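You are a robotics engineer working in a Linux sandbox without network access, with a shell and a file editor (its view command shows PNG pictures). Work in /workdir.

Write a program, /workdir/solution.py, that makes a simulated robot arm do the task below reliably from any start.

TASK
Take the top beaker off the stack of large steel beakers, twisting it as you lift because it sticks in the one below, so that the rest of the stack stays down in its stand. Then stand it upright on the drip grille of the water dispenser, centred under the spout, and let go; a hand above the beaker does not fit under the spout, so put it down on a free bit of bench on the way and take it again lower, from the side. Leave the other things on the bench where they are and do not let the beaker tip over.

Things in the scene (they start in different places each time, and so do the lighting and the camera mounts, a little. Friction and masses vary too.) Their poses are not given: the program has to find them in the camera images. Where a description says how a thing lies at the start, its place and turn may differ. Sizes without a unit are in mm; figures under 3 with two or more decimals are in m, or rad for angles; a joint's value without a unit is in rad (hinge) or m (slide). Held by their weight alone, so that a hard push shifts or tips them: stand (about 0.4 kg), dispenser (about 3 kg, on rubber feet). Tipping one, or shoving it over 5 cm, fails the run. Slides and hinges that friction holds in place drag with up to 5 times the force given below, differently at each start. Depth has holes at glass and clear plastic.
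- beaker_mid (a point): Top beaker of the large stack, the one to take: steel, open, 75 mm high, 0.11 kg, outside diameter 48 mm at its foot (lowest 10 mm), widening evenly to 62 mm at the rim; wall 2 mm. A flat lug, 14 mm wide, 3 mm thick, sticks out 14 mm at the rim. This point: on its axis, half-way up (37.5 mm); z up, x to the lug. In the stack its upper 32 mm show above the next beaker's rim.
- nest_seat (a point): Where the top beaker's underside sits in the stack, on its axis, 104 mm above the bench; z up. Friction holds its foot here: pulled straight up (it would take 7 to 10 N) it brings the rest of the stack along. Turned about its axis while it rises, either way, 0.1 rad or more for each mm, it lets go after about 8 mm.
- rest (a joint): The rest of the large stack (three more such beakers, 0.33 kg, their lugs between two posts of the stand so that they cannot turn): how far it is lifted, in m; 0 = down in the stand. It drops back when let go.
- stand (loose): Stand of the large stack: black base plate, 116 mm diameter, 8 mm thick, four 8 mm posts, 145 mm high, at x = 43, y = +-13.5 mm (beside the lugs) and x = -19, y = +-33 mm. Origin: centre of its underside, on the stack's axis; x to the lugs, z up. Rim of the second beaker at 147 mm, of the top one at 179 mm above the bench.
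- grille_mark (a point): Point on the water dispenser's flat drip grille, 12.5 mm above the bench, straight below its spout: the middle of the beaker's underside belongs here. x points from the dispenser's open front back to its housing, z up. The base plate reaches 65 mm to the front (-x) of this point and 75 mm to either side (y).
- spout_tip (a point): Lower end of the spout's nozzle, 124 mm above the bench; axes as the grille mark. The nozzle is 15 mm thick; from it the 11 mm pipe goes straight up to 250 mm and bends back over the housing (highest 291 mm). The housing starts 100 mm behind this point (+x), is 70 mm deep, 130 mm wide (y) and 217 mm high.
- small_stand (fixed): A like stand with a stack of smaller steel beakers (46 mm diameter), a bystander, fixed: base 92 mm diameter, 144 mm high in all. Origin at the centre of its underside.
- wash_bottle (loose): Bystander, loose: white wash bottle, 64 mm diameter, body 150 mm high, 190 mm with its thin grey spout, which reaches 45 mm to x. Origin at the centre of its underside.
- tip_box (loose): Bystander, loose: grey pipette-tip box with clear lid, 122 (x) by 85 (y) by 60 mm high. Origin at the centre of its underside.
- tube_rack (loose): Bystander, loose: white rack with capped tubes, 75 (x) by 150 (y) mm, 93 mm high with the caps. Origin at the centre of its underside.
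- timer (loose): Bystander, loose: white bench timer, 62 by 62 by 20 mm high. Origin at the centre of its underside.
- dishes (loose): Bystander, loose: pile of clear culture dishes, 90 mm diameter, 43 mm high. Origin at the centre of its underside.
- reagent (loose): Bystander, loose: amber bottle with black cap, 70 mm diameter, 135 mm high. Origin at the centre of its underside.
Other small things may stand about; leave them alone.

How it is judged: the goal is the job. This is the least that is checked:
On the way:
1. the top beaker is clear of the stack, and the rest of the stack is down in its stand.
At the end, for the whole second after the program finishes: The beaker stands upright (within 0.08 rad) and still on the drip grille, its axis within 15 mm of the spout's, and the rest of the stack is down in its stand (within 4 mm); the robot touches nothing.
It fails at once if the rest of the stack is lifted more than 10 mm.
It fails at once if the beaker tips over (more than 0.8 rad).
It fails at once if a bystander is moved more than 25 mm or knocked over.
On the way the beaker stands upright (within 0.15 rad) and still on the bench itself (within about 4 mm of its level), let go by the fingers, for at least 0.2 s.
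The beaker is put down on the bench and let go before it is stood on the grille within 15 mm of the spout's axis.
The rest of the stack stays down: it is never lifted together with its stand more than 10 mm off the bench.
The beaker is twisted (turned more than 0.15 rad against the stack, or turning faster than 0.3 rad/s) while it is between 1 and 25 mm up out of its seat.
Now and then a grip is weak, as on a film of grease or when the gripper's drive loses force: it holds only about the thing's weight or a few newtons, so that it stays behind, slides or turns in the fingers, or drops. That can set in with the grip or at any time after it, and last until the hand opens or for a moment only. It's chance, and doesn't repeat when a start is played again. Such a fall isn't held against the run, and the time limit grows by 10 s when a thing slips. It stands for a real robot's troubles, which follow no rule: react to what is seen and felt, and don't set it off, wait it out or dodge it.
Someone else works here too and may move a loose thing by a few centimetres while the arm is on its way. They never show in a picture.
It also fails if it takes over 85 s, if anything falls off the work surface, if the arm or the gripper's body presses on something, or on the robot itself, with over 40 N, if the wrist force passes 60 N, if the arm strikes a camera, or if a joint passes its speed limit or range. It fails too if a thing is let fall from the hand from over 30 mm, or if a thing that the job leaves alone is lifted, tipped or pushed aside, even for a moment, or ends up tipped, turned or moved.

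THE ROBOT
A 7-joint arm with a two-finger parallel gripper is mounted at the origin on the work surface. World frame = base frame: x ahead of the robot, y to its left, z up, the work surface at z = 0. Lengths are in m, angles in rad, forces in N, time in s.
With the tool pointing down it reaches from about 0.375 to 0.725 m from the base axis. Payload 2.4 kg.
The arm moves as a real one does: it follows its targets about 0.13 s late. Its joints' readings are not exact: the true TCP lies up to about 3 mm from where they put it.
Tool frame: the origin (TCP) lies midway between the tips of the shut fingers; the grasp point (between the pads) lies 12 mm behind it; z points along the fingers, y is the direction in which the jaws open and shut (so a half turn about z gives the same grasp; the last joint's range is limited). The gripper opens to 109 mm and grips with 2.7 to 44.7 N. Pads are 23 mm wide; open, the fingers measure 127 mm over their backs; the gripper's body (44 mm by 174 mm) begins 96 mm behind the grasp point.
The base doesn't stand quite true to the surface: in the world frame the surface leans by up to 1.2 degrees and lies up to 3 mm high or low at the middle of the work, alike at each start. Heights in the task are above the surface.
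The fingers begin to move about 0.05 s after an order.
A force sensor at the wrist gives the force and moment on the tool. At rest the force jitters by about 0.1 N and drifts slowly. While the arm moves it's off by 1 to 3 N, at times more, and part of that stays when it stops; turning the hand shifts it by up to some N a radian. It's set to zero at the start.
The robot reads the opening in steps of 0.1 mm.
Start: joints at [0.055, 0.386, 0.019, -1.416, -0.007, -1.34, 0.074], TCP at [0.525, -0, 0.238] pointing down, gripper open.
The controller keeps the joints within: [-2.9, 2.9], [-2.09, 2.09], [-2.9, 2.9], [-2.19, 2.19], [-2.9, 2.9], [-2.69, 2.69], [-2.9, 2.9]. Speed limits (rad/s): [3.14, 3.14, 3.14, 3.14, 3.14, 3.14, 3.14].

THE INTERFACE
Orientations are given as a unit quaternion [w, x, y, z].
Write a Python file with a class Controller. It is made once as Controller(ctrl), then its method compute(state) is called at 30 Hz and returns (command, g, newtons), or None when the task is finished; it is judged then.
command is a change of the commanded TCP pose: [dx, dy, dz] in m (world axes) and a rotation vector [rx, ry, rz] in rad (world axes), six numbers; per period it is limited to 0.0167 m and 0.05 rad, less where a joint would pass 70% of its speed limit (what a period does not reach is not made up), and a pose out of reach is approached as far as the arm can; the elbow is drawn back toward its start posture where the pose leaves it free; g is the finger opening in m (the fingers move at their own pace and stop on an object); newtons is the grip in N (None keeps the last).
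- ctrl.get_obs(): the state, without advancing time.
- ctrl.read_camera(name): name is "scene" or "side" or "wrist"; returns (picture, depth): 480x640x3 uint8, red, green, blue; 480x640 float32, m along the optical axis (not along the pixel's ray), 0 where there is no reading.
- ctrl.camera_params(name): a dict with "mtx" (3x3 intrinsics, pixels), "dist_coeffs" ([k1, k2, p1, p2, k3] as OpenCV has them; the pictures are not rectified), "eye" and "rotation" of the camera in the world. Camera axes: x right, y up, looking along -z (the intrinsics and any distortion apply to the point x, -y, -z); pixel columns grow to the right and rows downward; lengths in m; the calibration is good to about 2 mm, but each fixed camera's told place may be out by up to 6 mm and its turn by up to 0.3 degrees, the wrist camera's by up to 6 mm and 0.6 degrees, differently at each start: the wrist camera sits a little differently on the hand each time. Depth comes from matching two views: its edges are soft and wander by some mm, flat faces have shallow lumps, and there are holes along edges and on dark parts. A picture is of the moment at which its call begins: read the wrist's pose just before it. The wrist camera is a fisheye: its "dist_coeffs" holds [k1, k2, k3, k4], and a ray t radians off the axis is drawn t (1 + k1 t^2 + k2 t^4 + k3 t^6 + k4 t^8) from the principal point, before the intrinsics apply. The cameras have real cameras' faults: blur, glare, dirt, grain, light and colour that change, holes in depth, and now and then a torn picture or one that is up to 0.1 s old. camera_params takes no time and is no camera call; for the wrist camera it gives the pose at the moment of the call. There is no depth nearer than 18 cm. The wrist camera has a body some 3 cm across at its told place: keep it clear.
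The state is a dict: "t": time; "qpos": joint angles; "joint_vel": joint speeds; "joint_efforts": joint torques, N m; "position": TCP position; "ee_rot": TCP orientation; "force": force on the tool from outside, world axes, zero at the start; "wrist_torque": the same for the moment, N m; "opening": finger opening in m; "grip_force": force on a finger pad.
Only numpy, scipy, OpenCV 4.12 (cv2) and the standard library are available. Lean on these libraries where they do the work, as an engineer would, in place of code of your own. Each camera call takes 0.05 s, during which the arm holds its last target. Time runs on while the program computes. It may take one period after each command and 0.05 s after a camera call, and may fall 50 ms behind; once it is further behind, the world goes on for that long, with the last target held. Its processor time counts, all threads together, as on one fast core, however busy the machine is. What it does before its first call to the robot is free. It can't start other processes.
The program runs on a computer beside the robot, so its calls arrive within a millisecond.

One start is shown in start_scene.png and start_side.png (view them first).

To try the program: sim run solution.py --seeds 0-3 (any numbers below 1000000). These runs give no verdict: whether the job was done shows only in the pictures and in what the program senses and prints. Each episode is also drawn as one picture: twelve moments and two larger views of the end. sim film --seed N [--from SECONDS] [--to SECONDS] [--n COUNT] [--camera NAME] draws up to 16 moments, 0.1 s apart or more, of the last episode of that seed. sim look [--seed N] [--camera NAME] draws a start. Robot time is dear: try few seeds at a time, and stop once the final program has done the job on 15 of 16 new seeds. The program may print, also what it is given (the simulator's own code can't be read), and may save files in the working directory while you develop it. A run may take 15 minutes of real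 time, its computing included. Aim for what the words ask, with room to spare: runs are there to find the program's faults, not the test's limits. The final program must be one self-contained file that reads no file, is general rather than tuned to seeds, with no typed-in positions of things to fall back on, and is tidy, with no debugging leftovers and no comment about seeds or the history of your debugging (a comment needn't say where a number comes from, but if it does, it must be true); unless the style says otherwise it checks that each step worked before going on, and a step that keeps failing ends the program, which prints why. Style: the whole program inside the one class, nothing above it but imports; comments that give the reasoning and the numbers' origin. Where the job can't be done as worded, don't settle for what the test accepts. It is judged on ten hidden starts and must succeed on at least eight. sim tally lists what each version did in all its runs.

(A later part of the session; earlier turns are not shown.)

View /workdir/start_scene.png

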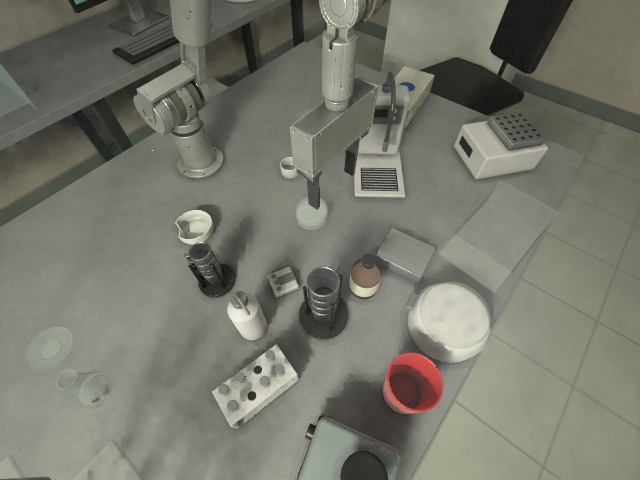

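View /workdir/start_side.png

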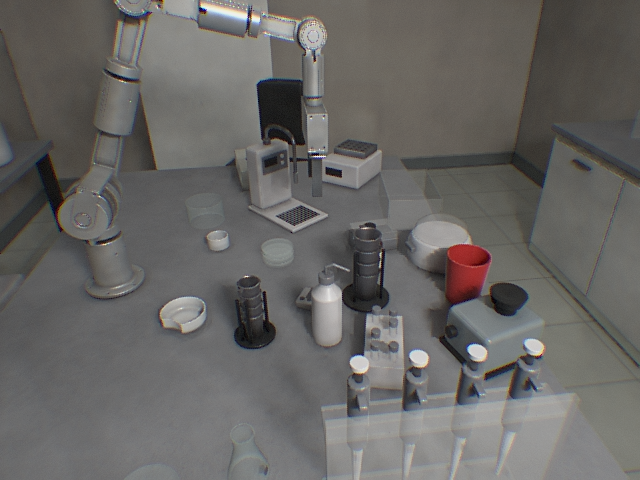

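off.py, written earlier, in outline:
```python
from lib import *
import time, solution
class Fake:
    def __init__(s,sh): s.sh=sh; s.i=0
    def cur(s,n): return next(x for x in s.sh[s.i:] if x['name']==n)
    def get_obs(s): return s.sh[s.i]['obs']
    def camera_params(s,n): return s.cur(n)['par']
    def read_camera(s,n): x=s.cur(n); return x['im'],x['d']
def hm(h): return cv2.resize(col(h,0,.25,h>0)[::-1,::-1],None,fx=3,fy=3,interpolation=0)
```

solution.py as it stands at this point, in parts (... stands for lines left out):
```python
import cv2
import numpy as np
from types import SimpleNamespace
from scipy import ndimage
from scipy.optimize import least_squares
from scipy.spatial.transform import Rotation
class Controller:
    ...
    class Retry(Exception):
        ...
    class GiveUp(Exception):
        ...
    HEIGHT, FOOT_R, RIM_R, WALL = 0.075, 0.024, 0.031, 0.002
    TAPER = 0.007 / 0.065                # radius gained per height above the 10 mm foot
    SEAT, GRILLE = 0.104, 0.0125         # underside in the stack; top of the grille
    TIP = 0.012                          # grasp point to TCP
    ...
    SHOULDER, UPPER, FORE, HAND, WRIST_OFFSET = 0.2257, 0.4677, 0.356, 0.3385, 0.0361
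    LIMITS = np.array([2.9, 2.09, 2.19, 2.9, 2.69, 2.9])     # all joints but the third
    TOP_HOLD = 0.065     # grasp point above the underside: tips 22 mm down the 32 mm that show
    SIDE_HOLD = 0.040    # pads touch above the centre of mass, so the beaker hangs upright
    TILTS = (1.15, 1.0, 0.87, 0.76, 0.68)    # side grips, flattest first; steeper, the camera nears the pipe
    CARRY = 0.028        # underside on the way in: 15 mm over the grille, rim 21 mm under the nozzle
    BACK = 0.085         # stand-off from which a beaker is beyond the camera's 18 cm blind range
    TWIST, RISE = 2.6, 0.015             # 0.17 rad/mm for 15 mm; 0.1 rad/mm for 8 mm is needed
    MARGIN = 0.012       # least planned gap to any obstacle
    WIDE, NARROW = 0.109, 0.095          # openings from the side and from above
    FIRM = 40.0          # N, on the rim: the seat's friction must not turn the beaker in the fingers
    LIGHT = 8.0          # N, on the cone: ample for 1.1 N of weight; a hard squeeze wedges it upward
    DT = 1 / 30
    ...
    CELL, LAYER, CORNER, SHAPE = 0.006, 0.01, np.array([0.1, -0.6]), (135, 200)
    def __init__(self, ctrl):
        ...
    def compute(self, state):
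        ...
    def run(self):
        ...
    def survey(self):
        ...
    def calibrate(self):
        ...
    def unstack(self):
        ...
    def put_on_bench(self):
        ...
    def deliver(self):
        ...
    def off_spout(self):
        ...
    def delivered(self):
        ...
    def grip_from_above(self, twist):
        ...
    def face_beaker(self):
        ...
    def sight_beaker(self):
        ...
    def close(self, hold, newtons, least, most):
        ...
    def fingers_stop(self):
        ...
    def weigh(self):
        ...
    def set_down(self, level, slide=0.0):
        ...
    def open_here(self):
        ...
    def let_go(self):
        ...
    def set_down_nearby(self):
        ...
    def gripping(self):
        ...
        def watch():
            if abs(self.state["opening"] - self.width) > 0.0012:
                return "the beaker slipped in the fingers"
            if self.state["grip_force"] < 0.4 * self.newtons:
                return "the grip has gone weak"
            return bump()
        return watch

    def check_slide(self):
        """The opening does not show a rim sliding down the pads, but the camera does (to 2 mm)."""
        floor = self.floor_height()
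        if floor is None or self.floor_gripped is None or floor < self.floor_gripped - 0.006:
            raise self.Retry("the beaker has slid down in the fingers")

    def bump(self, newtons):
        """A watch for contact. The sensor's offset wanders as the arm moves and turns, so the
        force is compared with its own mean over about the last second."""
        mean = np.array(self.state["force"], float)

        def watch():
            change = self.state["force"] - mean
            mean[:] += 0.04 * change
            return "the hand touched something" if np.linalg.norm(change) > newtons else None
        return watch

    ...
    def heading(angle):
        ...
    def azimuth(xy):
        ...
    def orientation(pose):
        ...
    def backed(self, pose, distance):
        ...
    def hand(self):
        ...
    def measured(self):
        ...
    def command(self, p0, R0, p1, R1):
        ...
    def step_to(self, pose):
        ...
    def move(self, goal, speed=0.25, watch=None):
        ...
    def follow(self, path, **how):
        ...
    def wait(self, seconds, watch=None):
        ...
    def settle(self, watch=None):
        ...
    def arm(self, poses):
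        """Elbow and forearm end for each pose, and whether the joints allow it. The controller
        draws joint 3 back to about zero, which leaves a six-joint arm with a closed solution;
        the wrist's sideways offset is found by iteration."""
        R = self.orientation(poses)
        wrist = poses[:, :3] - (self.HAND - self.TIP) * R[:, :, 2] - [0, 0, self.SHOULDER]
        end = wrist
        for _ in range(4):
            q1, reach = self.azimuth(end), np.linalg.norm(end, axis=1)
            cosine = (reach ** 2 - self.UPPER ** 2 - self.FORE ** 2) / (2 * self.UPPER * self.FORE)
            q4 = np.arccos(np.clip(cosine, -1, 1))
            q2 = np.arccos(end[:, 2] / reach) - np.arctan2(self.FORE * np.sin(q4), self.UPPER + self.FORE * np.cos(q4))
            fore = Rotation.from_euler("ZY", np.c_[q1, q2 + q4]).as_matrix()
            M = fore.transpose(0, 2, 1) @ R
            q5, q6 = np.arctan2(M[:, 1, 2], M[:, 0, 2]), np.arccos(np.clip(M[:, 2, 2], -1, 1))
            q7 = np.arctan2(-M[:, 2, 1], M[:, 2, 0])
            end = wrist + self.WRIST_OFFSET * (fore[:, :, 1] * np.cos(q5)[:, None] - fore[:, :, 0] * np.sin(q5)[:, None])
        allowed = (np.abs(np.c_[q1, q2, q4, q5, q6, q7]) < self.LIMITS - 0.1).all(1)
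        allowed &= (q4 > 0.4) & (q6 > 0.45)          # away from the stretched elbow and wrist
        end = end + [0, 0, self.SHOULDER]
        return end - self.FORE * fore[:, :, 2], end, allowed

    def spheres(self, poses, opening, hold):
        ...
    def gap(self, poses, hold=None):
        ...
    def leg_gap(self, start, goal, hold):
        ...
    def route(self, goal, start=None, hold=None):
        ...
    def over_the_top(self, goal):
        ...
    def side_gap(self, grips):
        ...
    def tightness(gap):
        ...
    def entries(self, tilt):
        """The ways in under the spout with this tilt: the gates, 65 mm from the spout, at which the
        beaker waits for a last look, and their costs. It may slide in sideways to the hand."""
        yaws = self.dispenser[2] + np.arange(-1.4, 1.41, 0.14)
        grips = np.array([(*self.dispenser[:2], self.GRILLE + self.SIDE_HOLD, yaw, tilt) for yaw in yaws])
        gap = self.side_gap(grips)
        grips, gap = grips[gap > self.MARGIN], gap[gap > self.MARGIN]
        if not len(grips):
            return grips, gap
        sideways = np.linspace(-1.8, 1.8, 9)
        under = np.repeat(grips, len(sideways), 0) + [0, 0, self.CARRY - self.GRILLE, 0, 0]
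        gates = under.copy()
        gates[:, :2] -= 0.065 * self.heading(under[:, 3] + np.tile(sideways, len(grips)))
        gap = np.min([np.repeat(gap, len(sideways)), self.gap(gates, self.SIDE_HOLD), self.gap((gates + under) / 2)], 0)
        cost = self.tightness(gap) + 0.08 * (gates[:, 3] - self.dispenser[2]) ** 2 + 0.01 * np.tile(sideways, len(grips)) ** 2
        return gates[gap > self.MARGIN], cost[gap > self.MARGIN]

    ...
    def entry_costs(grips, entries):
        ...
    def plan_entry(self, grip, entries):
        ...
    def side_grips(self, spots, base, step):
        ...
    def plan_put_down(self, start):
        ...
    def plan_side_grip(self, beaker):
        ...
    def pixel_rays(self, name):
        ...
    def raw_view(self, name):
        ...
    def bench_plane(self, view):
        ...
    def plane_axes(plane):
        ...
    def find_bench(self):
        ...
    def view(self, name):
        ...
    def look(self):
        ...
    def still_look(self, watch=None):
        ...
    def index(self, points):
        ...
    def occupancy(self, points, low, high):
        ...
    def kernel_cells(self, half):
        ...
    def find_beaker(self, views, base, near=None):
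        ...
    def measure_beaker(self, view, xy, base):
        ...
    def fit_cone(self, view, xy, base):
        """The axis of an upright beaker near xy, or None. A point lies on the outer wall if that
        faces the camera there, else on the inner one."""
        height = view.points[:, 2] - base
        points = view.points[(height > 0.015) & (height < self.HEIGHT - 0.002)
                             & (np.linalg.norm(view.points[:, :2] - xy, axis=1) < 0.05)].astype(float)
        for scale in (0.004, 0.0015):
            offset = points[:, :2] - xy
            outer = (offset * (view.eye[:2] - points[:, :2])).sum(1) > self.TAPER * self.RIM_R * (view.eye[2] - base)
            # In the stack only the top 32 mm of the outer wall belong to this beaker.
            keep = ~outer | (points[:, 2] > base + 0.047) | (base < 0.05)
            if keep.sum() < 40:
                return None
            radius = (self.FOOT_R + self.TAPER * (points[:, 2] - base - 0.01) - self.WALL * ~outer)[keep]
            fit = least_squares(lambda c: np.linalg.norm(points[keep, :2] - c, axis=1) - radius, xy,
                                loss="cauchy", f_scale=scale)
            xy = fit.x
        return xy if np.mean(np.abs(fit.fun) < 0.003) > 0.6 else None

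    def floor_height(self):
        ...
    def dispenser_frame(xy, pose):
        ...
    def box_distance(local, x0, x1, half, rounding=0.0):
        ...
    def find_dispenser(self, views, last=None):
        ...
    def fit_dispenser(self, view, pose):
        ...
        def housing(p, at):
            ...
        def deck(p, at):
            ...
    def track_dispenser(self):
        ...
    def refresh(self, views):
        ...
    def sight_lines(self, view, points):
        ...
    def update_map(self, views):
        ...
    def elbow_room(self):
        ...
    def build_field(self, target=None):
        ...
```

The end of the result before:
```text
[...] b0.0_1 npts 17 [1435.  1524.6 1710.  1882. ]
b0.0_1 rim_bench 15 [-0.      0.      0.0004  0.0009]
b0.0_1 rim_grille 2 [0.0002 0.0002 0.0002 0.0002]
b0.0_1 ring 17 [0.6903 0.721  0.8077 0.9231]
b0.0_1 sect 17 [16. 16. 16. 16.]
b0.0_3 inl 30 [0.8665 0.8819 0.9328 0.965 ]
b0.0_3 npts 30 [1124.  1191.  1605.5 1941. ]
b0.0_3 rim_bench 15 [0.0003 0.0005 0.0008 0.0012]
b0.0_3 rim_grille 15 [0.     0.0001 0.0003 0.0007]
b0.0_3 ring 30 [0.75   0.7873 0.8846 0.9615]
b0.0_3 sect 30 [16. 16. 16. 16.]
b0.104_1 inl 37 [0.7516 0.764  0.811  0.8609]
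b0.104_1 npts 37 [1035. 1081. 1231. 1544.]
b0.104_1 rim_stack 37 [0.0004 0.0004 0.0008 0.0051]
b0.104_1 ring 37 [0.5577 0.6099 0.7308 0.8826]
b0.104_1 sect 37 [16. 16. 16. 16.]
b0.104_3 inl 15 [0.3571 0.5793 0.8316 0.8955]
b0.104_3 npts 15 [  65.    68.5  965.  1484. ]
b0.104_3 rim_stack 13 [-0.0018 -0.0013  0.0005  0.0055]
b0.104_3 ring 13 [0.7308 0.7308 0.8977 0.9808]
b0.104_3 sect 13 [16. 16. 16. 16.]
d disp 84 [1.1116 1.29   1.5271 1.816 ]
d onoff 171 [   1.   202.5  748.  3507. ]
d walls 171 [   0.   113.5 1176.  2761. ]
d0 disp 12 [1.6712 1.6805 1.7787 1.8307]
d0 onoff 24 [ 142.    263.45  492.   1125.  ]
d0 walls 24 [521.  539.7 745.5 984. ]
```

```bash
cd /workdir; sed -i 's/np.mean(np.abs(fit.fun) < 0.003) > 0.6/np.mean(np.abs(fit.fun) < 0.003) > 0.55/' solution.py; sed -n 1,375p solution.py; awk 'length>120{print FILENAME": "FNR": "length}' solution.py
```

```text
import cv2
import numpy as np
from types import SimpleNamespace
from scipy import ndimage
from scipy.optimize import least_squares
from scipy.spatial.transform import Rotation


class Controller:
    """Twists the top beaker off the stack, stands it on the bench, takes it from the side and
    stands it under the dispenser's spout.

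    All work is done in a bench frame (z = height above the measured bench). A hand pose is
    (x, y, z, yaw, tilt) of the grasp point: yaw is the heading of the hand's camera side, tilt
    swings the fingers from straight down toward that heading, so the jaws always open level.
    The steps are generators that yield one arm command per period.
    """

    class Retry(Exception):
        """A step did not work: look where the beaker is now and go on from there."""

    class GiveUp(Exception):
        """The job cannot be finished."""

    # From the task's description.
    HEIGHT, FOOT_R, RIM_R, WALL = 0.075, 0.024, 0.031, 0.002
    TAPER = 0.007 / 0.065                # radius gained per height above the 10 mm foot
    SEAT, GRILLE = 0.104, 0.0125         # underside in the stack; top of the grille
    TIP = 0.012                          # grasp point to TCP
    # Link lengths and the wrist's sideways offset, fitted to joint and TCP readings.
    SHOULDER, UPPER, FORE, HAND, WRIST_OFFSET = 0.2257, 0.4677, 0.356, 0.3385, 0.0361
    LIMITS = np.array([2.9, 2.09, 2.19, 2.9, 2.69, 2.9])     # all joints but the third

    TOP_HOLD = 0.065     # grasp point above the underside: tips 22 mm down the 32 mm that show
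    SIDE_HOLD = 0.040    # pads touch above the centre of mass, so the beaker hangs upright
    TILTS = (1.15, 1.0, 0.87, 0.76, 0.68)    # side grips, flattest first; steeper, the camera nears the pipe
    CARRY = 0.028        # underside on the way in: 15 mm over the grille, rim 21 mm under the nozzle
    BACK = 0.085         # stand-off from which a beaker is beyond the camera's 18 cm blind range
    TWIST, RISE = 2.6, 0.015             # 0.17 rad/mm for 15 mm; 0.1 rad/mm for 8 mm is needed
    MARGIN = 0.012       # least planned gap to any obstacle
    WIDE, NARROW = 0.109, 0.095          # openings from the side and from above
    FIRM = 40.0          # N, on the rim: the seat's friction must not turn the beaker in the fingers
    LIGHT = 8.0          # N, on the cone: ample for 1.1 N of weight; a hard squeeze wedges it upward
    DT = 1 / 30
    # The map covers everything the hand can reach in front of the robot.
    CELL, LAYER, CORNER, SHAPE = 0.006, 0.01, np.array([0.1, -0.6]), (135, 200)

    def __init__(self, ctrl):
        self.ctrl = ctrl
        self.opening, self.newtons = self.WIDE, self.LIGHT
        self.bench_R, self.bench_p = np.eye(3), np.zeros(3)
        self.camera_shift = np.zeros(3)              # wrist camera's mounting error, tool axes
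        self.cells = self.CORNER + self.CELL * np.moveaxis(np.indices(self.SHAPE), 0, -1)
        self.heights = np.full(self.SHAPE, 0.2)      # unseen space counts as taken
        self.hold = None                             # grasp point above a held beaker's underside
        self.rays = {name: self.pixel_rays(name) for name in ("scene", "side", "wrist")}
        self.fixed_eyes = [np.array(ctrl.camera_params(name)["eye"]) for name in ("scene", "side")]
        self.job = self.run()

    def compute(self, state):
        self.state = state
        try:
            return next(self.job), self.opening, self.newtons
        except StopIteration:
            return None
        except (self.GiveUp, self.Retry) as why:
            print(f"Giving up at {state['t']:.1f} s: {why}")
            return None

    # ------------------------------------------------------------------ the job

    def run(self):
        yield from self.survey()
        for attempt in range(6):
            try:
                if attempt:
                    yield from self.let_go()
                if self.beaker.place == "stack":
                    yield from self.unstack()
                    yield from self.put_on_bench()
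                if not self.delivered():
                    yield from self.deliver()
                if not self.delivered():
                    raise self.Retry("the beaker does not stand under the spout")
                print(f"Done: the beaker stands on the grille, {1000 * self.off_spout():.1f} mm from the spout's axis")
                return
            except self.Retry as why:
                print(f"{self.state['t']:.1f} s: {why}")
        yield from self.let_go()
        raise self.GiveUp("six tries in a row have failed")

    def survey(self):
        """Find bench, stack and dispenser, map the clutter and calibrate the wrist camera."""
        yield from self.wait(0.1)
        self.find_bench()
        self.aim = self.measured()
        for _ in range(4):
            views = self.look()
            self.dispenser = self.find_dispenser(views)
            self.beaker = self.find_beaker(views, self.SEAT)
            if self.dispenser is not None and self.beaker is not None:
                break
            # The hand may hide them: raise it, which also changes the wrist camera's view.
            yield from self.move(self.aim + [0, -0.03, 0.04, 0, 0])
            yield from self.wait(0.3)
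        else:
            raise self.GiveUp("cannot find the " + ("stack" if self.beaker is None else "dispenser"))
        self.update_map(views)

        # The bench before the dispenser is hidden from the fixed cameras by the taller things.
        front = self.dispenser[:2] - 0.2 * self.heading(self.dispenser[2])
        front *= np.clip(np.hypot(*front), 0.42, 0.6) / np.hypot(*front)
        yield from self.move(np.r_[front, 0.29, self.azimuth(front) + 1.1, 0])
        self.update_map((yield from self.still_look()))

        yield from self.calibrate()

    def calibrate(self):
        """The wrist camera's mounting error turns with the hand, so two views of the stack from
        headings well apart give it, provided the stack stood still in between."""
        for side in (1, -1, 1):
            seen = []
            for turn in (1.2 * side, -1.2 * side):
                yield from self.move(np.r_[self.beaker.xy, 0.24, self.azimuth(self.beaker.xy) + turn, 0])
                views = yield from self.still_look()
                self.update_map(views)
                self.beaker = self.sight_beaker()
                fixed = [self.fit_cone(view, self.beaker.xy, self.SEAT) for view in views[1:]]
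                seen.append((self.beaker.xy, self.orientation(self.aim)[:2, :2], fixed))
            (xy0, R0, fixed0), (xy1, R1, fixed1) = seen
            shift = np.linalg.solve(R0 - R1, xy1 - xy0)
            drift = [np.linalg.norm(a - b) for a, b in zip(fixed0, fixed1) if a is not None and b is not None]
            # The told 6 mm and the fits' own errors stay under 10 mm.
            if np.hypot(*shift) < 0.01 and min(drift, default=0) < 0.005:
                self.camera_shift[:2] = shift
                return
        raise self.GiveUp("the views of the stack keep disagreeing")

    def unstack(self):
        """Grip the top beaker, screw it up out of its seat and lift it clear of the stack."""
        turn = yield from self.grip_from_above(self.TWIST)
        yield from self.move(self.aim + [0, 0, self.RISE, turn, 0], watch=self.gripping())
        yield from self.wait(0.2)
        self.check_slide()
        # A trial pull of 5 mm, half of what the rest may rise: the beaker alone weighs 1.1 N, with
        # the rest hanging on 4.3 N.
        yield from self.move(self.aim + [0, 0, 0.005, 0, 0], watch=self.gripping())
        yield from self.wait(0.1)
        if self.unloaded - (yield from self.weigh()) > 3.0:
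            raise self.Retry("the rest of the stack is coming along")
        self.refresh(self.look())
        self.check_slide()

    def put_on_bench(self):
        """Carry the beaker, held from above, to a free spot from which it can be delivered."""
        if self.beaker.place == "stack":
            underside = self.SEAT + 0.043 + 0.025    # the next rim is 43 mm above the seat
        else:
            underside = self.CARRY
        clear = np.r_[self.aim[:2], underside + self.hold, self.aim[3:]]
        for _ in range(3):
            yield from self.follow([clear] + self.plan_put_down(clear), watch=self.gripping())
            # Something may have been moved meanwhile; the hand waits 3 cm up to see.
            self.refresh((yield from self.still_look(self.gripping())))
            down = np.r_[self.aim[:2], self.hold, self.aim[3:]]
            if self.elbow_room()[self.index(down)] > 0.036 and self.gap(down[None])[0] > 0:
                break
            clear = self.aim
        else:
            raise self.Retry("the chosen spot on the bench keeps being taken")
        yield from self.set_down(0.0)
        yield from self.let_go()
        if self.beaker.place == "stack":
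            raise self.Retry("the beaker is still in the stack")

    def deliver(self):
        """Take the standing beaker from the side and stand it under the spout."""
        if not (yield from self.face_beaker()):
            # It stands where no side grip fits (it was moved, or set down in a hurry).
            yield from self.grip_from_above(0.0)
            yield from self.put_on_bench()
            if not (yield from self.face_beaker()):
                raise self.Retry("no room for a side grip")
        b = self.beaker
        yield from self.move(np.r_[b.xy, b.base + self.SIDE_HOLD, self.aim[3:]], speed=0.1, watch=self.bump(6.0))
        yield from self.settle()
        yield from self.close(self.SIDE_HOLD, self.LIGHT, 0.052, 0.0615)
        watch = self.gripping()
        yield from self.move(np.r_[b.xy, self.CARRY + self.hold, self.aim[3:]], speed=0.06, watch=watch)

        # The dispenser may be moved at any time: look at the gate, and again before lowering.
        for _ in range(5):
            spout = self.dispenser[:2]
            if np.linalg.norm(self.aim[:2] - spout) > 0.04:
                path = self.plan_entry(self.aim, self.entries(self.aim[4]))
                if path is None:
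                    raise self.Retry("the way to the dispenser is blocked for this grip")
                yield from self.follow(path, speed=0.15, watch=watch)
                self.refresh((yield from self.still_look(watch)))
                if np.linalg.norm(self.dispenser[:2] - spout) > 0.012:
                    continue
            yield from self.move(np.r_[self.dispenser[:2], self.aim[2:]], speed=0.08, watch=watch)
            yield from self.settle(watch)
            self.track_dispenser()
            if np.linalg.norm(self.dispenser[:2] - self.aim[:2]) < 0.005:
                break
        else:
            raise self.Retry("the dispenser does not stay in one place")
        yield from self.set_down(self.GRILLE)
        yield from self.let_go()

    def off_spout(self):
        return np.linalg.norm(self.beaker.xy - self.dispenser[:2])

    def delivered(self):
        """8 mm leaves room for the measuring error within the 15 mm asked for."""
        return self.beaker.place == "grille" and self.off_spout() < 0.008

    # ------------------------------------------------------------------ gripping and letting go

    def grip_from_above(self, twist):
        """Grip the rim with the jaws square to the lug; returns the twist with the sign that the
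        last joint has room for."""
        self.opening = self.NARROW
        for _ in range(5):
            b = self.beaker
            ahead = self.azimuth(b.xy)
            options = [(abs(yaw - self.aim[3]) + abs(yaw + turn - ahead - 1.0), yaw, turn)
                       for yaw in b.lug + np.pi * np.arange(-2, 3) for turn in (twist, -twist)
                       if max(abs(yaw - ahead), abs(yaw + turn - ahead)) < 2.7]
            _, yaw, turn = min(options)
            hover = np.r_[b.xy, b.base + self.HEIGHT + 0.02 + self.TIP, yaw, 0]
            if np.linalg.norm(hover[:2] - self.aim[:2]) < 0.015:
                yield from self.move(hover)
            else:
                self.build_field(b)
                yield from self.follow(self.route(hover) or self.over_the_top(hover))
            yield from self.settle()
            self.beaker = self.sight_beaker()
            askew = abs(np.sin(self.beaker.lug - yaw))
            if np.linalg.norm(self.beaker.xy - b.xy) > 0.008 or askew > 0.4:
                continue
            b = self.beaker
            yield from self.move(np.r_[b.xy, b.base + self.TOP_HOLD, yaw, 0], speed=0.08, watch=self.bump(6.0))
            yield from self.settle()
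            # The inside of the beaker is still in view: make sure it has stayed where it was.
            inside = self.fit_cone(self.view("wrist"), b.xy, b.base)
            if inside is None or np.linalg.norm(inside - b.xy) > 0.005:
                raise self.Retry("the beaker is not between the fingers")
            self.unloaded = yield from self.weigh()
            yield from self.close(self.TOP_HOLD, self.FIRM, 0.058, 0.066)
            self.floor_gripped = self.floor_height()
            return turn
        raise self.Retry("the beaker does not stay in one place")

    def face_beaker(self):
        """Bring the open hand to the stand-off of a side grip and look at the beaker from there.
        Returns False if no side grip fits where it stands."""
        self.opening = self.WIDE
        for _ in range(4):
            b = self.beaker
            self.build_field(b)
            path = self.plan_side_grip(b)
            if path is None:
                if b.place == "grille":
                    raise self.GiveUp("no room for the hand at the dispenser")
                return False
            yield from self.follow(path)
            yield from self.settle()
            self.beaker = self.sight_beaker()
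            if np.linalg.norm(self.beaker.xy - b.xy) < 0.012:
                return True
            self.refresh(self.look())
        raise self.Retry("the beaker does not stay in one place")

    def sight_beaker(self):
        b = self.beaker
        for _ in range(3):
            found = self.find_beaker([self.view("wrist")], self.SEAT if b.place == "stack" else 0.0, b.xy)
            if found is not None:
                return found
        raise self.Retry("the beaker is not where it was")

    def close(self, hold, newtons, least, most):
        """Grip, and check that the opening is the beaker's diameter at that height."""
        self.opening, self.newtons = 0.0, newtons
        yield from self.fingers_stop()
        if not least < self.state["opening"] < most:
            raise self.Retry(f"the fingers closed to {1000 * self.state['opening']:.0f} mm, not on the beaker")
        self.hold, self.width = hold, self.state["opening"]
        # The beaker is no obstacle any more; the rest of the stack still is.
        own = np.linalg.norm(self.cells - self.aim[:2], axis=-1) < 0.052
        self.heights[own] = np.minimum(self.heights[own], 0.15 if self.beaker.place == "stack" else 0.0)

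    def fingers_stop(self):
        past = []
        while len(past) < 8 or (np.ptp(past[-5:]) > 0.00025 and len(past) < 75):
            past.append(self.state["opening"])
            yield np.zeros(6)

    def weigh(self):
        """The upward force on the resting hand."""
        readings = []
        for _ in range(5):
            yield np.zeros(6)
            readings.append(self.state["force"][2])
        return np.mean(readings)

    def set_down(self, level, slide=0.0):
        """Lower the beaker until the wrist feels the surface, at most 8 mm past where it should
        be. It may hang lower in the fingers by up to slide."""
        touch = np.r_[self.aim[:2], level + self.hold, self.aim[3:]]
        hanging = yield from self.weigh()
        # The slow stage comes twice because a jolt of the sensor can look like a touch.
        for above, speed, newtons in ((0.01 + slide, 0.12, 6.0), (-0.008, 0.01, 2.5), (-0.008, 0.01, 2.5)):
            try:
                if self.aim[2] > touch[2] + above:
                    yield from self.move(touch + [0, 0, above, 0, 0], speed=speed, watch=self.bump(newtons))
                    yield from self.wait(0.2)
            except self.Retry:
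                if (yield from self.weigh()) > hanging + 1.0:
                    break
        self.open_here()

    def open_here(self):
        """From now on the beaker is looked for where the hand last had it."""
        self.beaker.xy, self.hold = self.aim[:2].copy(), None

    def let_go(self):
        """Stand the beaker down if it is still held, open, draw back along the fingers and look
        where the beaker stands."""
        if self.hold is not None and self.state["opening"] > 0.045:
            if self.beaker.place == "stack" and np.linalg.norm(self.aim[:2] - self.beaker.xy) < 0.012:
                yield from self.set_down(self.SEAT + 0.012)
            else:
                yield from self.set_down_nearby()
        elif self.hold is not None:
            self.open_here()
        from_side = self.aim[4] > 0
        self.opening = self.WIDE if from_side else self.NARROW
        yield from self.fingers_stop()
        # Drawn back to the stand-off of its grip, the hand sees the whole beaker.
        rim = self.HEIGHT + (self.SEAT if self.beaker.place == "stack" else self.GRILLE)
        near = self.aim[2] < rim + 0.02 and np.linalg.norm(self.aim[:2] - self.beaker.xy) < 0.05
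        if near:
            yield from self.move(self.backed(self.aim, self.BACK if from_side else 0.055), speed=0.12, watch=self.bump(25.0))
        for _ in range(3):
            views = yield from self.still_look()
            self.refresh(views)
            found = (self.find_beaker(views, 0.0, self.beaker.xy) or self.find_beaker(views, self.SEAT)
                     or self.find_beaker(views, 0.0))
            if found is not None:
                self.beaker = found
                return
            yield from self.follow(self.route(self.aim + [0, 0, 0.04, 0, 0]) or [])
        raise self.GiveUp("cannot see the beaker standing anywhere; it may have fallen over")

    def set_down_nearby(self):
        """Stand a slipping beaker on the nearest level place: free bench or the dispenser's plate."""
        from_side = self.aim[4] > 0
        slide = 0.004 if from_side else 0.012
        if from_side:
            # The cone widens upward, so the opening tells how far it has slid down or up.
            self.hold += np.clip((self.state["opening"] - self.width) / (2 * self.TAPER), -0.012, 0.025)
            self.width = self.state["opening"]
        local = self.dispenser_frame(self.cells, self.dispenser)
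        on_plate = (np.abs(local) < [0.04, 0.05]).all(-1) & from_side
        level = (self.elbow_room() > 0.03) | on_plate
        distance = np.linalg.norm(self.cells[level] - self.aim[:2], axis=1)
        order = np.argsort(distance)[:600]
        spots, floors = self.cells[level][order], self.GRILLE * on_plate[level][order]
        downs = np.c_[spots, floors + self.hold, np.tile(self.aim[3:], (len(spots), 1))]
        for i in np.flatnonzero(self.gap(downs) > 0.006)[:60:4]:
            above = np.r_[spots[i], self.CARRY + slide + self.hold, self.aim[3:]]
            path = [] if distance[order[i]] < self.CELL else self.route(above)
solution.py: 346: 125
solution.py: 506: 121
solution.py: 588: 126
```

```bash
cd /workdir; python3 - <<'E'
s=open('solution.py').read()
def rep(a,b):
    global s
    assert s.count(a)==1,(a,s.count(a)); s=s.replace(a,b)
def between(a,b,new):
    global s
    i=s.index(a); j=s.index(b,i); s=s[:i]+new+s[j:]
rep("for attempt in range(6)","for attempt in range(5)"); rep("six tries","five tries")
rep('"""Grip the top beaker, screw it up out of its seat and lift it clear of the stack."""','"""Grip the top beaker, screw it up out of its seat and make sure that it is free."""')
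rep("""        self.update_map((yield from self.still_look()))

        yield from self.calibrate()""","""        self.update_map((yield from self.still_look()))
        yield from self.calibrate()""")
rep("yaw, 0], speed=0.08, watch=self.bump(6.0))","yaw, 0], speed=0.05, watch=self.bump(6.0))")
rep("""                yield from self.set_down(self.SEAT + 0.012)
""","""                # Back into the stack, where its foot meets the seat's grip about 8 mm up.
                yield from self.move(np.r_[self.beaker.xy, self.aim[2:]], speed=0.05)
                yield from self.set_down(self.SEAT + 0.012)
""")
rep("""        hanging = yield from self.weigh()
""","""        hanging = yield from self.weigh()
        if self.aim[4] == 0:
            slide += max(self.slid(), 0.0)
""")
rep("        slide = 0.004 if from_side else 0.012\n        if from_side:","        slide = 0.005                                # it may not have stopped sliding\n        if from_side:")
between("    def check_slide(self):","    def bump(self",'''    def slid(self):
        """How far the rim has slid down the pads. The opening does not show that, but the camera
        does, to about 2 mm; unseen, it counts as nearly out of the fingers."""
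        floor = self.floor_height()
        return 0.02 if floor is None or self.floor_gripped is None else self.floor_gripped - floor

    def check_slide(self):
        if self.slid() > 0.006:
            raise self.Retry("the beaker has slid down in the fingers")

''')
rep("""        near = self.aim[2] < rim + 0.02 and np.linalg.norm(self.aim[:2] - self.beaker.xy) < 0.05
        if near:
            yield from self.move(self.backed(self.aim, self.BACK if from_side else 0.055), speed=0.12, watch=self.bump(25.0))
""","""        if self.aim[2] < rim + 0.02 and np.linalg.norm(self.aim[:2] - self.beaker.xy) < 0.05:
            stand_off = self.backed(self.aim, self.BACK if from_side else 0.055)
            yield from self.move(stand_off, speed=0.12, watch=self.bump(25.0))
""")
rep("""            end = wrist + self.WRIST_OFFSET * (fore[:, :, 1] * np.cos(q5)[:, None] - fore[:, :, 0] * np.sin(q5)[:, None])
""","""            pivot = fore[:, :, 1] * np.cos(q5)[:, None] - fore[:, :, 0] * np.sin(q5)[:, None]
            end = wrist + self.WRIST_OFFSET * pivot
""")
between("        sideways = np.linspace(-1.8","        return gates[gap",'''        sideways = np.tile(np.linspace(-1.8, 1.8, 9), len(grips))
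        under = np.repeat(grips, 9, 0) + [0, 0, self.CARRY - self.GRILLE, 0, 0]
        gates = under.copy()
        gates[:, :2] -= 0.065 * self.heading(under[:, 3] + sideways)
        gap = np.min([np.repeat(gap, 9), self.gap(gates, self.SIDE_HOLD), self.gap((gates + under) / 2)], 0)
        cost = self.tightness(gap) + 0.08 * (gates[:, 3] - self.dispenser[2]) ** 2 + 0.01 * sideways ** 2
''')
rep("""        self.hold = None                             # grasp point above a held beaker's underside
""","""        self.state = self.aim = None                 # the latest readings; the commanded hand pose
        self.beaker = self.dispenser = None          # as last seen
        self.field = None                            # distance to the nearest obstacle, per voxel
        self.hold = None                             # grasp point above a held beaker's underside
        self.width = self.unloaded = self.floor_gripped = None   # noted at a grip, to tell a slip by
""")
open('solution.py','w').write(s)
E
cat > a.py <<'E'
from off import *
import re,collections
rng=np.random.default_rng(0); C=collections.Counter()
for n in range(6,18):
    d,f,c=load(n); H=d['maps'][4][1]; ev=[e for e in d['ev'] if ' disp ' in e][1]; D=np.array(list(map(float,re.search(r'\[(.*)\]',ev).group(1).split())))
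    aim=[l for l in d['log'] if l['t']<d['maps'][4][0]][-1]['aim'].copy(); aim[2]=.237
    for k in range(8):
        c.dispenser=D; c.heights=H.copy()
        while True:
            p=D[:2]-rng.uniform(.12,.22)*c.heading(D[2]+rng.uniform(-1.2,1.2))
            if c.box_distance(c.dispenser_frame(p,D),-.065,.17,.075)>.055: break
        r=np.linalg.norm(c.cells-p,axis=-1); c.heights[r<.038]=np.maximum(c.heights[r<.038],.11); c.heights[r<.02]=.137
        c.aim=aim; c.hold=.065; c.build_field()
        try:
            q=c.plan_put_down(aim); c.aim=q[-1]+[0,0,.025,0,0]; c.hold=None
            g=c.plan_side_grip(solution.SimpleNamespace(xy=q[-1][:2],base=0,lug=q[-1][3],place='bench')); C[None if g is None else g[-1][4]]+=1
        except c.Retry: C['fail']+=1; print(n,D,c.dispenser_frame(p,D),[len(c.entries(t)[0]) for t in c.TILTS])
print(C)
E
OMP_NUM_THREADS=1 python3 a.py
```

```text
15 [0.5552 0.2395 1.7371] [-0.1231 -0.0532] [0, 0, 0, 0, 0]
15 [0.5552 0.2395 1.7371] [-0.1391 -0.0087] [0, 0, 0, 0, 0]
16 [0.6231 0.2446 1.942 ] [-0.1328  0.0366] [0, 0, 0, 0, 0]
16 [0.6231 0.2446 1.942 ] [-0.1247  0.0321] [0, 0, 0, 0, 0]
Counter({np.float64(0.76): 35, np.float64(1.0): 29, np.float64(0.87): 17, np.float64(0.68): 11, 'fail': 4})
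```

```bash
cd /workdir; sim run solution.py --seeds 100-115
```

```text
seed 100: ran (40.16 s, 1.82 s of it while the program computed)
  peaks (forces smoothed over 0.04 s; joint_speed as a share of its limit): {'wrist_N': 6.34, 'joint_speed': 0.43}
  printed:
    Done: the beaker stands on the grille, 1.3 mm from the spout's axis
seed 101: ran (46.81 s, 2.11 s of it while the program computed)
  peaks (forces smoothed over 0.04 s; joint_speed as a share of its limit): {'wrist_N': 8.02, 'joint_speed': 0.41}
  printed:
    28.2 s: the beaker slipped in the fingers
    Done: the beaker stands on the grille, 1.0 mm from the spout's axis
seed 102: ran (39.13 s, 1.83 s of it while the program computed)
  peaks (forces smoothed over 0.04 s; joint_speed as a share of its limit): {'wrist_N': 5.21, 'joint_speed': 0.41}; upsets: ['dispenser was moved 26 mm at 17.7 s']
  printed:
    Done: the beaker stands on the grille, 5.0 mm from the spout's axis
seed 103: ran (42.78 s, 1.75 s of it while the program computed)
  peaks (forces smoothed over 0.04 s; joint_speed as a share of its limit): {'wrist_N': 5.36, 'joint_speed': 0.43}; upsets: ['dispenser was moved 18 mm at 20.7 s']
  printed:
    Done: the beaker stands on the grille, 1.1 mm from the spout's axis
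seed 104: ran (57.31 s, 2.21 s of it while the program computed)
  peaks (forces smoothed over 0.04 s; joint_speed as a share of its limit): {'wrist_N': 5.35, 'joint_speed': 0.43}
  printed:
    13.2 s: the grip has gone weak
    20.8 s: the grip has gone weak
    Done: the beaker stands on the grille, 2.7 mm from the spout's axis
seed 105: ran (40.46 s, 1.49 s of it while the program computed)
  peaks (forces smoothed over 0.04 s; joint_speed as a share of its limit): {'wrist_N': 5.83, 'joint_speed': 0.47}; upsets: ['dispenser was moved 29 mm at 20.1 s']
  printed:
    Done: the beaker stands on the grille, 0.9 mm from the spout's axis
seed 106: ran (41.74 s, 1.68 s of it while the program computed)
  peaks (forces smoothed over 0.04 s; joint_speed as a share of its limit): {'wrist_N': 5.99, 'joint_speed': 0.54}
  printed:
    Done: the beaker stands on the grille, 2.4 mm from the spout's axis
seed 107: ran (40.19 s, 1.76 s of it while the program computed)
  peaks (forces smoothed over 0.04 s; joint_speed as a share of its limit): {'wrist_N': 5.4, 'joint_speed': 0.41}
  printed:
    Done: the beaker stands on the grille, 1.8 mm from the spout's axis
seed 108: ran (39.77 s, 1.9 s of it while the program computed)
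  peaks (forces smoothed over 0.04 s; joint_speed as a share of its limit): {'wrist_N': 5.88, 'joint_speed': 0.54}; upsets: ['dispenser was moved 27 mm at 18.2 s']
  printed:
    Done: the beaker stands on the grille, 1.1 mm from the spout's axis
seed 109: ran (40.13 s, 1.66 s of it while the program computed)
  peaks (forces smoothed over 0.04 s; joint_speed as a share of its limit): {'wrist_N': 6.35, 'joint_speed': 0.4}
  printed:
    Done: the beaker stands on the grille, 1.9 mm from the spout's axis
seed 110: ran (39.88 s, 1.61 s of it while the program computed)
  peaks (forces smoothed over 0.04 s; joint_speed as a share of its limit): {'wrist_N': 6.37, 'joint_speed': 0.43}
  printed:
    Done: the beaker stands on the grille, 0.7 mm from the spout's axis
seed 111: ran (42.58 s, 1.58 s of it while the program computed)
  peaks (forces smoothed over 0.04 s; joint_speed as a share of its limit): {'wrist_N': 8.26, 'joint_speed': 0.48}
  printed:
    Done: the beaker stands on the grille, 1.3 mm from the spout's axis
seed 112: ran (47.58 s, 1.92 s of it while the program computed)
  peaks (forces smoothed over 0.04 s; joint_speed as a share of its limit): {'wrist_N': 6.79, 'joint_speed': 0.46}
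  printed:
    29.5 s: the beaker slipped in the fingers
    Done: the beaker stands on the grille, 1.3 mm from the spout's axis
seed 113: ran (39.33 s, 1.57 s of it while the program computed)
  peaks (forces smoothed over 0.04 s; joint_speed as a share of its limit): {'wrist_N': 5.5, 'joint_speed': 0.53}
  printed:
    Done: the beaker stands on the grille, 0.7 mm from the spout's axis
seed 114: ran (40.28 s, 1.75 s of it while the program computed)
  peaks (forces smoothed over 0.04 s; joint_speed as a share of its limit): {'wrist_N': 5.29, 'joint_speed': 0.63}
  printed:
    Done: the beaker stands on the grille, 0.7 mm from the spout's axis
seed 115: ran (39.64 s, 1.74 s of it while the program computed)
  peaks (forces smoothed over 0.04 s; joint_speed as a share of its limit): {'wrist_N': 5.54, 'joint_speed': 0.41}
  printed:
    Done: the beaker stands on the grille, 3.8 mm from the spout's axis
seed 100 drawn, picture: /workdir/pics/film_38_100.png
seed 101 drawn, picture: /workdir/pics/film_38_101.png
seed 102 drawn, picture: /workdir/pics/film_38_102.png
seed 103 drawn, picture: /workdir/pics/film_38_103.png
seed 104 drawn, picture: /workdir/pics/film_38_104.png
seed 105 drawn, picture: /workdir/pics/film_38_105.png
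seed 106 drawn, picture: /workdir/pics/film_38_106.png
seed 107 drawn, picture: /workdir/pics/film_38_107.png
seed 108 drawn, picture: /workdir/pics/film_38_108.png
seed 109 drawn, picture: /workdir/pics/film_38_109.png
seed 110 drawn, picture: /workdir/pics/film_38_110.png
seed 111 drawn, picture: /workdir/pics/film_38_111.png
seed 112 drawn, picture: /workdir/pics/film_38_112.png
seed 113 drawn, picture: /workdir/pics/film_38_113.png
seed 114 drawn, picture: /workdir/pics/film_38_114.png
seed 115 drawn, picture: /workdir/pics/film_38_115.png
16 run
```

```bash
cd /workdir; python3 -c "
import cv2,numpy as np
T=[]
for s in range(100,116):
    im=cv2.imread(f'pics/film_38_{s}.png'); w=cv2.resize(im[730:960,220:390],(222,300)); d=cv2.resize(im[780:1050,780:1020],(266,300)); t=np.hstack([w,d]); cv2.putText(t,str(s),(4,20),0,.7,(0,255,255),2); T.append(t)
cv2.imwrite('m.png',np.vstack([np.hstack(T[i:i+4]) for i in range(0,16,4)]))"; sim tally | tail -2; sim film --seed 104 --from 11 --to 33 --n 12 --camera side;  sim film --seed 101 --from 27.8 --to 31 --n 9 --camera wrist
```

View /workdir/m.png

```text
version 8, dev_G.py: 1 runs, on seeds 17; peak wrist force 5 N, highest fall 0 mm, largest shift of a thing to be left alone 0 mm
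version 9, solution.py as it stands: 16 runs, on seeds 100-115; peak wrist force 8 N, highest fall 0 mm, largest shift of a thing to be left alone 0 mm
picture: /workdir/pics/part_4_104.png
picture: /workdir/pics/part_5_101.png
```

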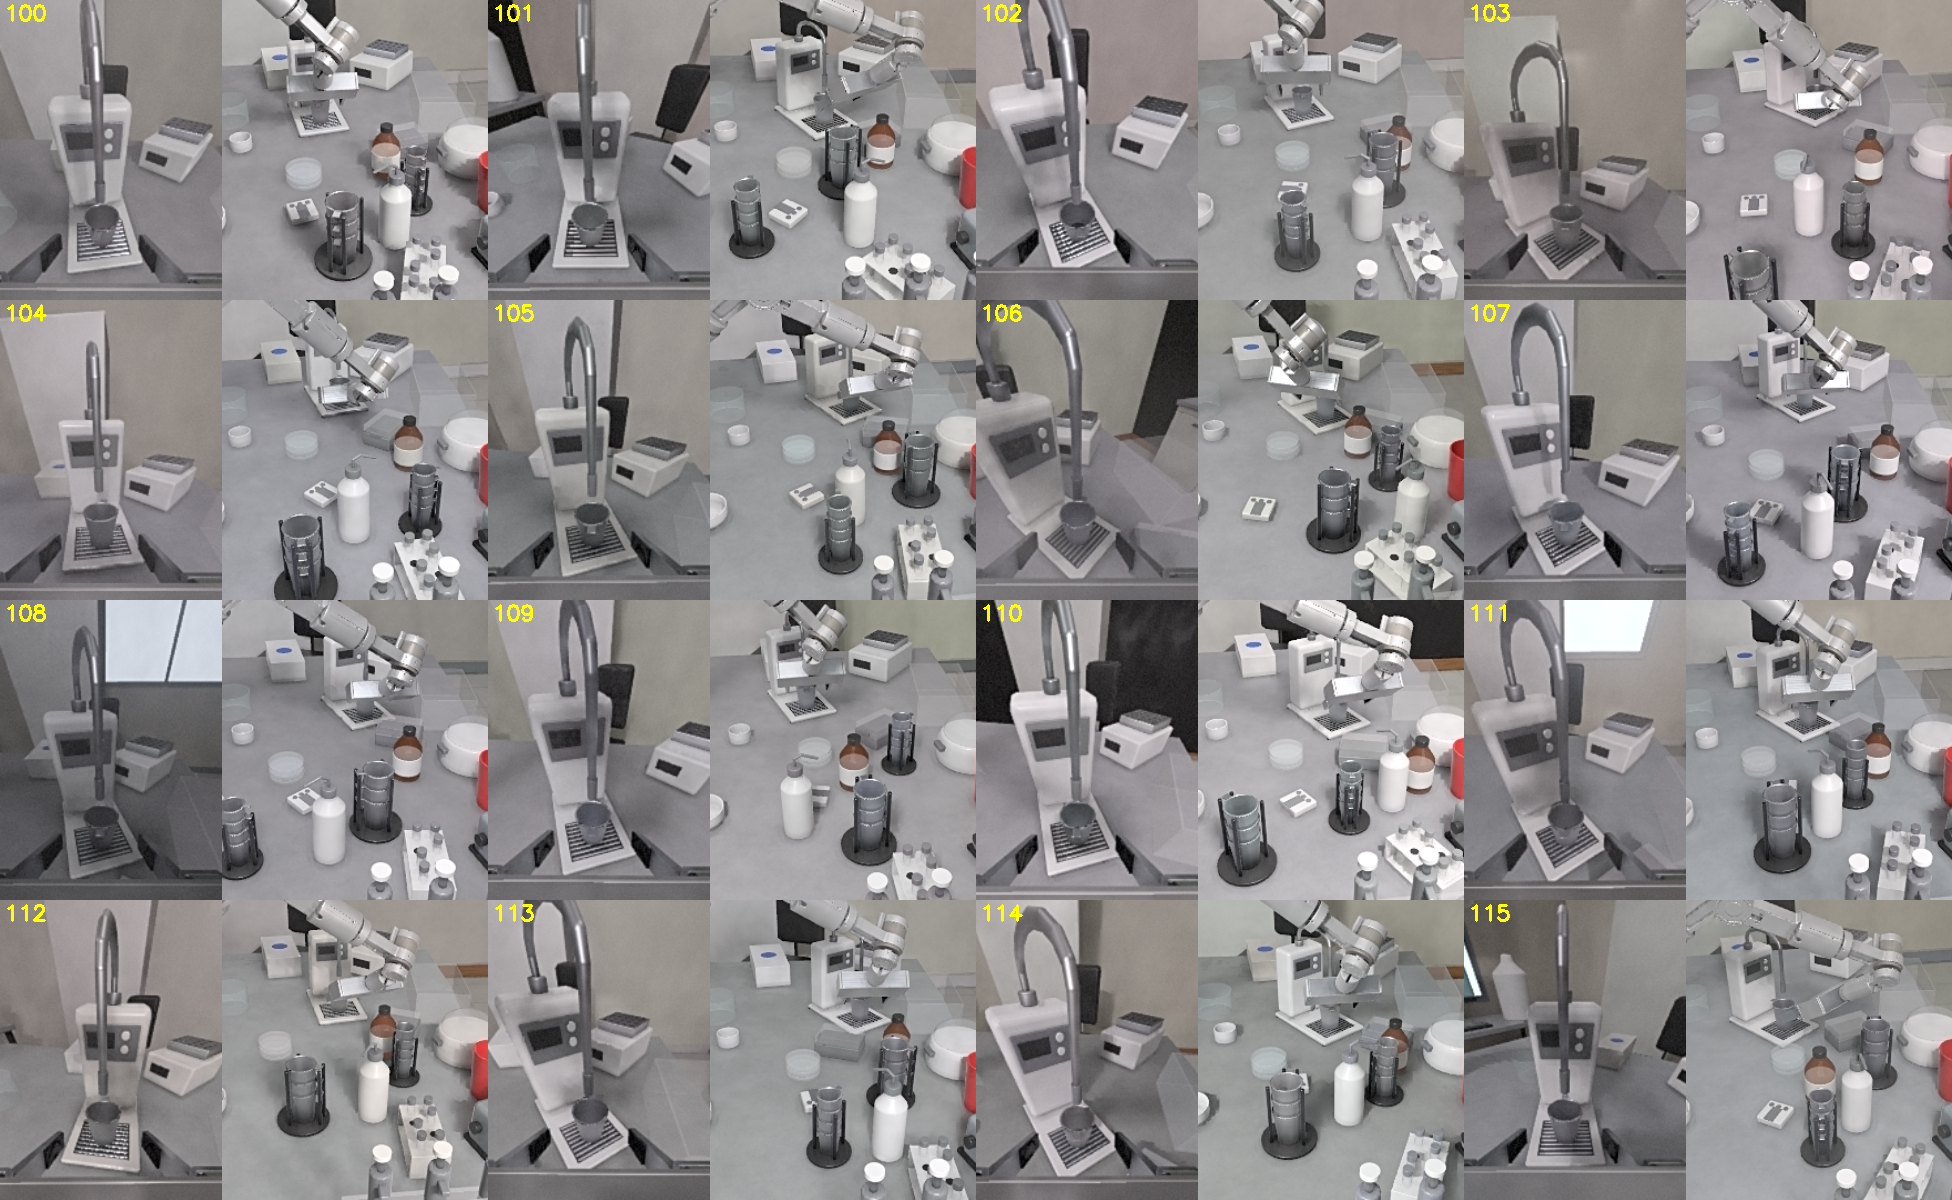

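View /workdir/pics/part_4_104.png

View /workdir/pics/part_5_101.png

```bash
cd /workdir; rm -rf shots data __pycache__ dev*.py a.py last_ev.txt m*.png runs fault.py wrap.py off.py tr.py ev.py lib.py probe.py; ls; grep -n -i -E "seed|debug|open\(|pickle" solution.py; wc -l solution.py; sim tally | tail -1
```

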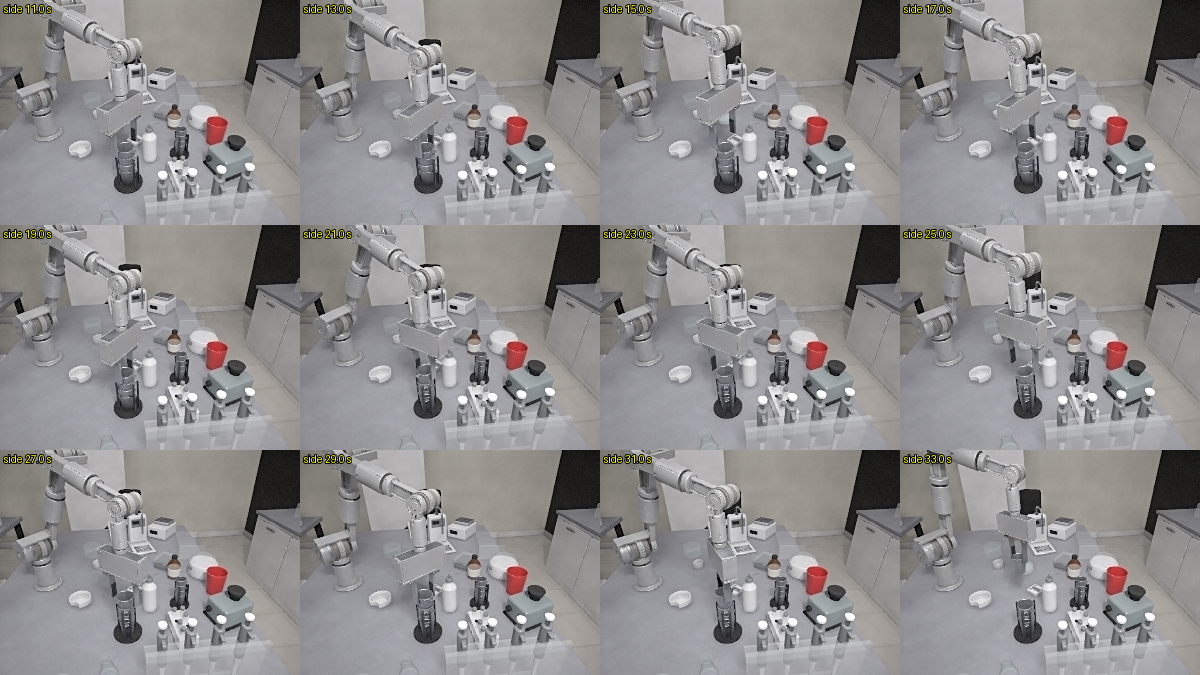

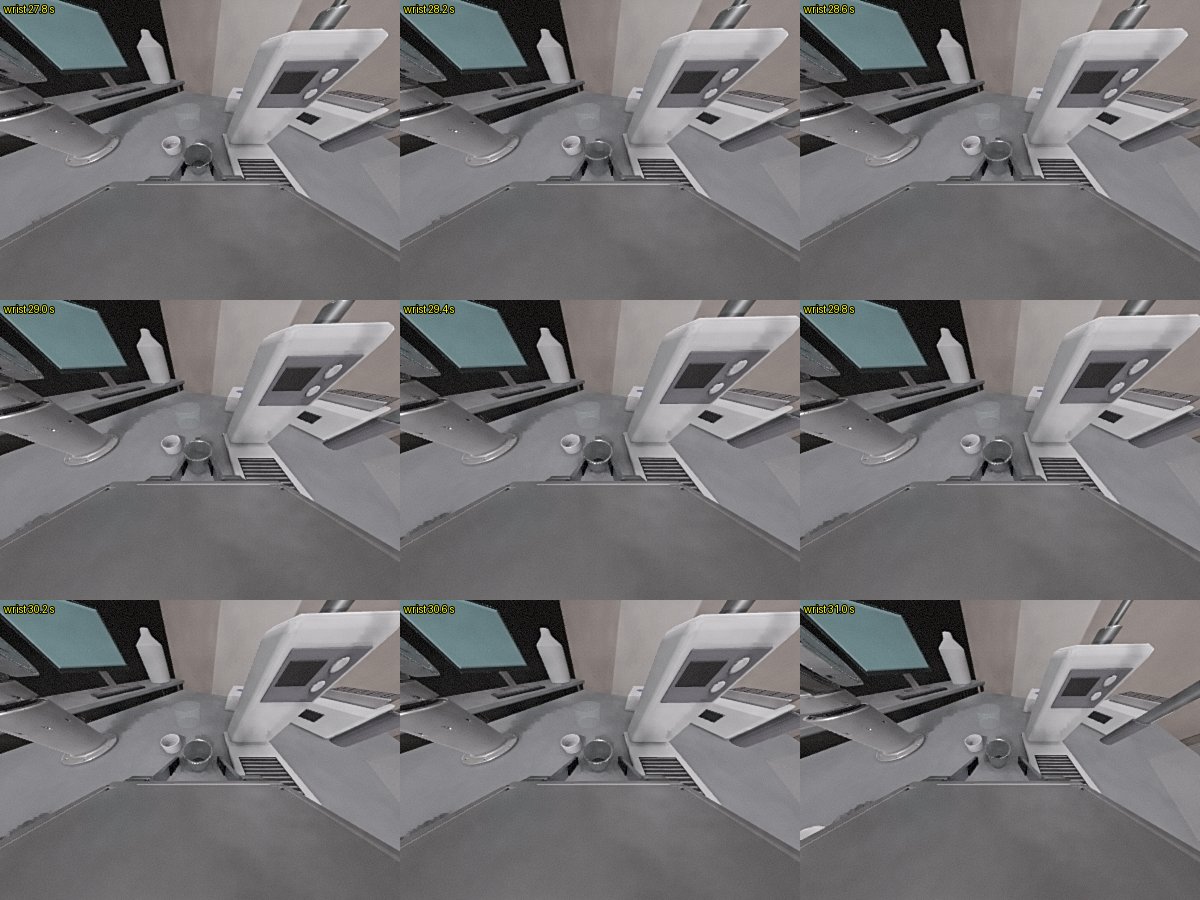

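```text
pics
solution.py
start_scene.png
start_side.png
987 solution.py
version 9, solution.py as it stands: 16 runs, on seeds 100-115; peak wrist force 8 N, highest fall 0 mm, largest shift of a thing to be left alone 0 mm
```

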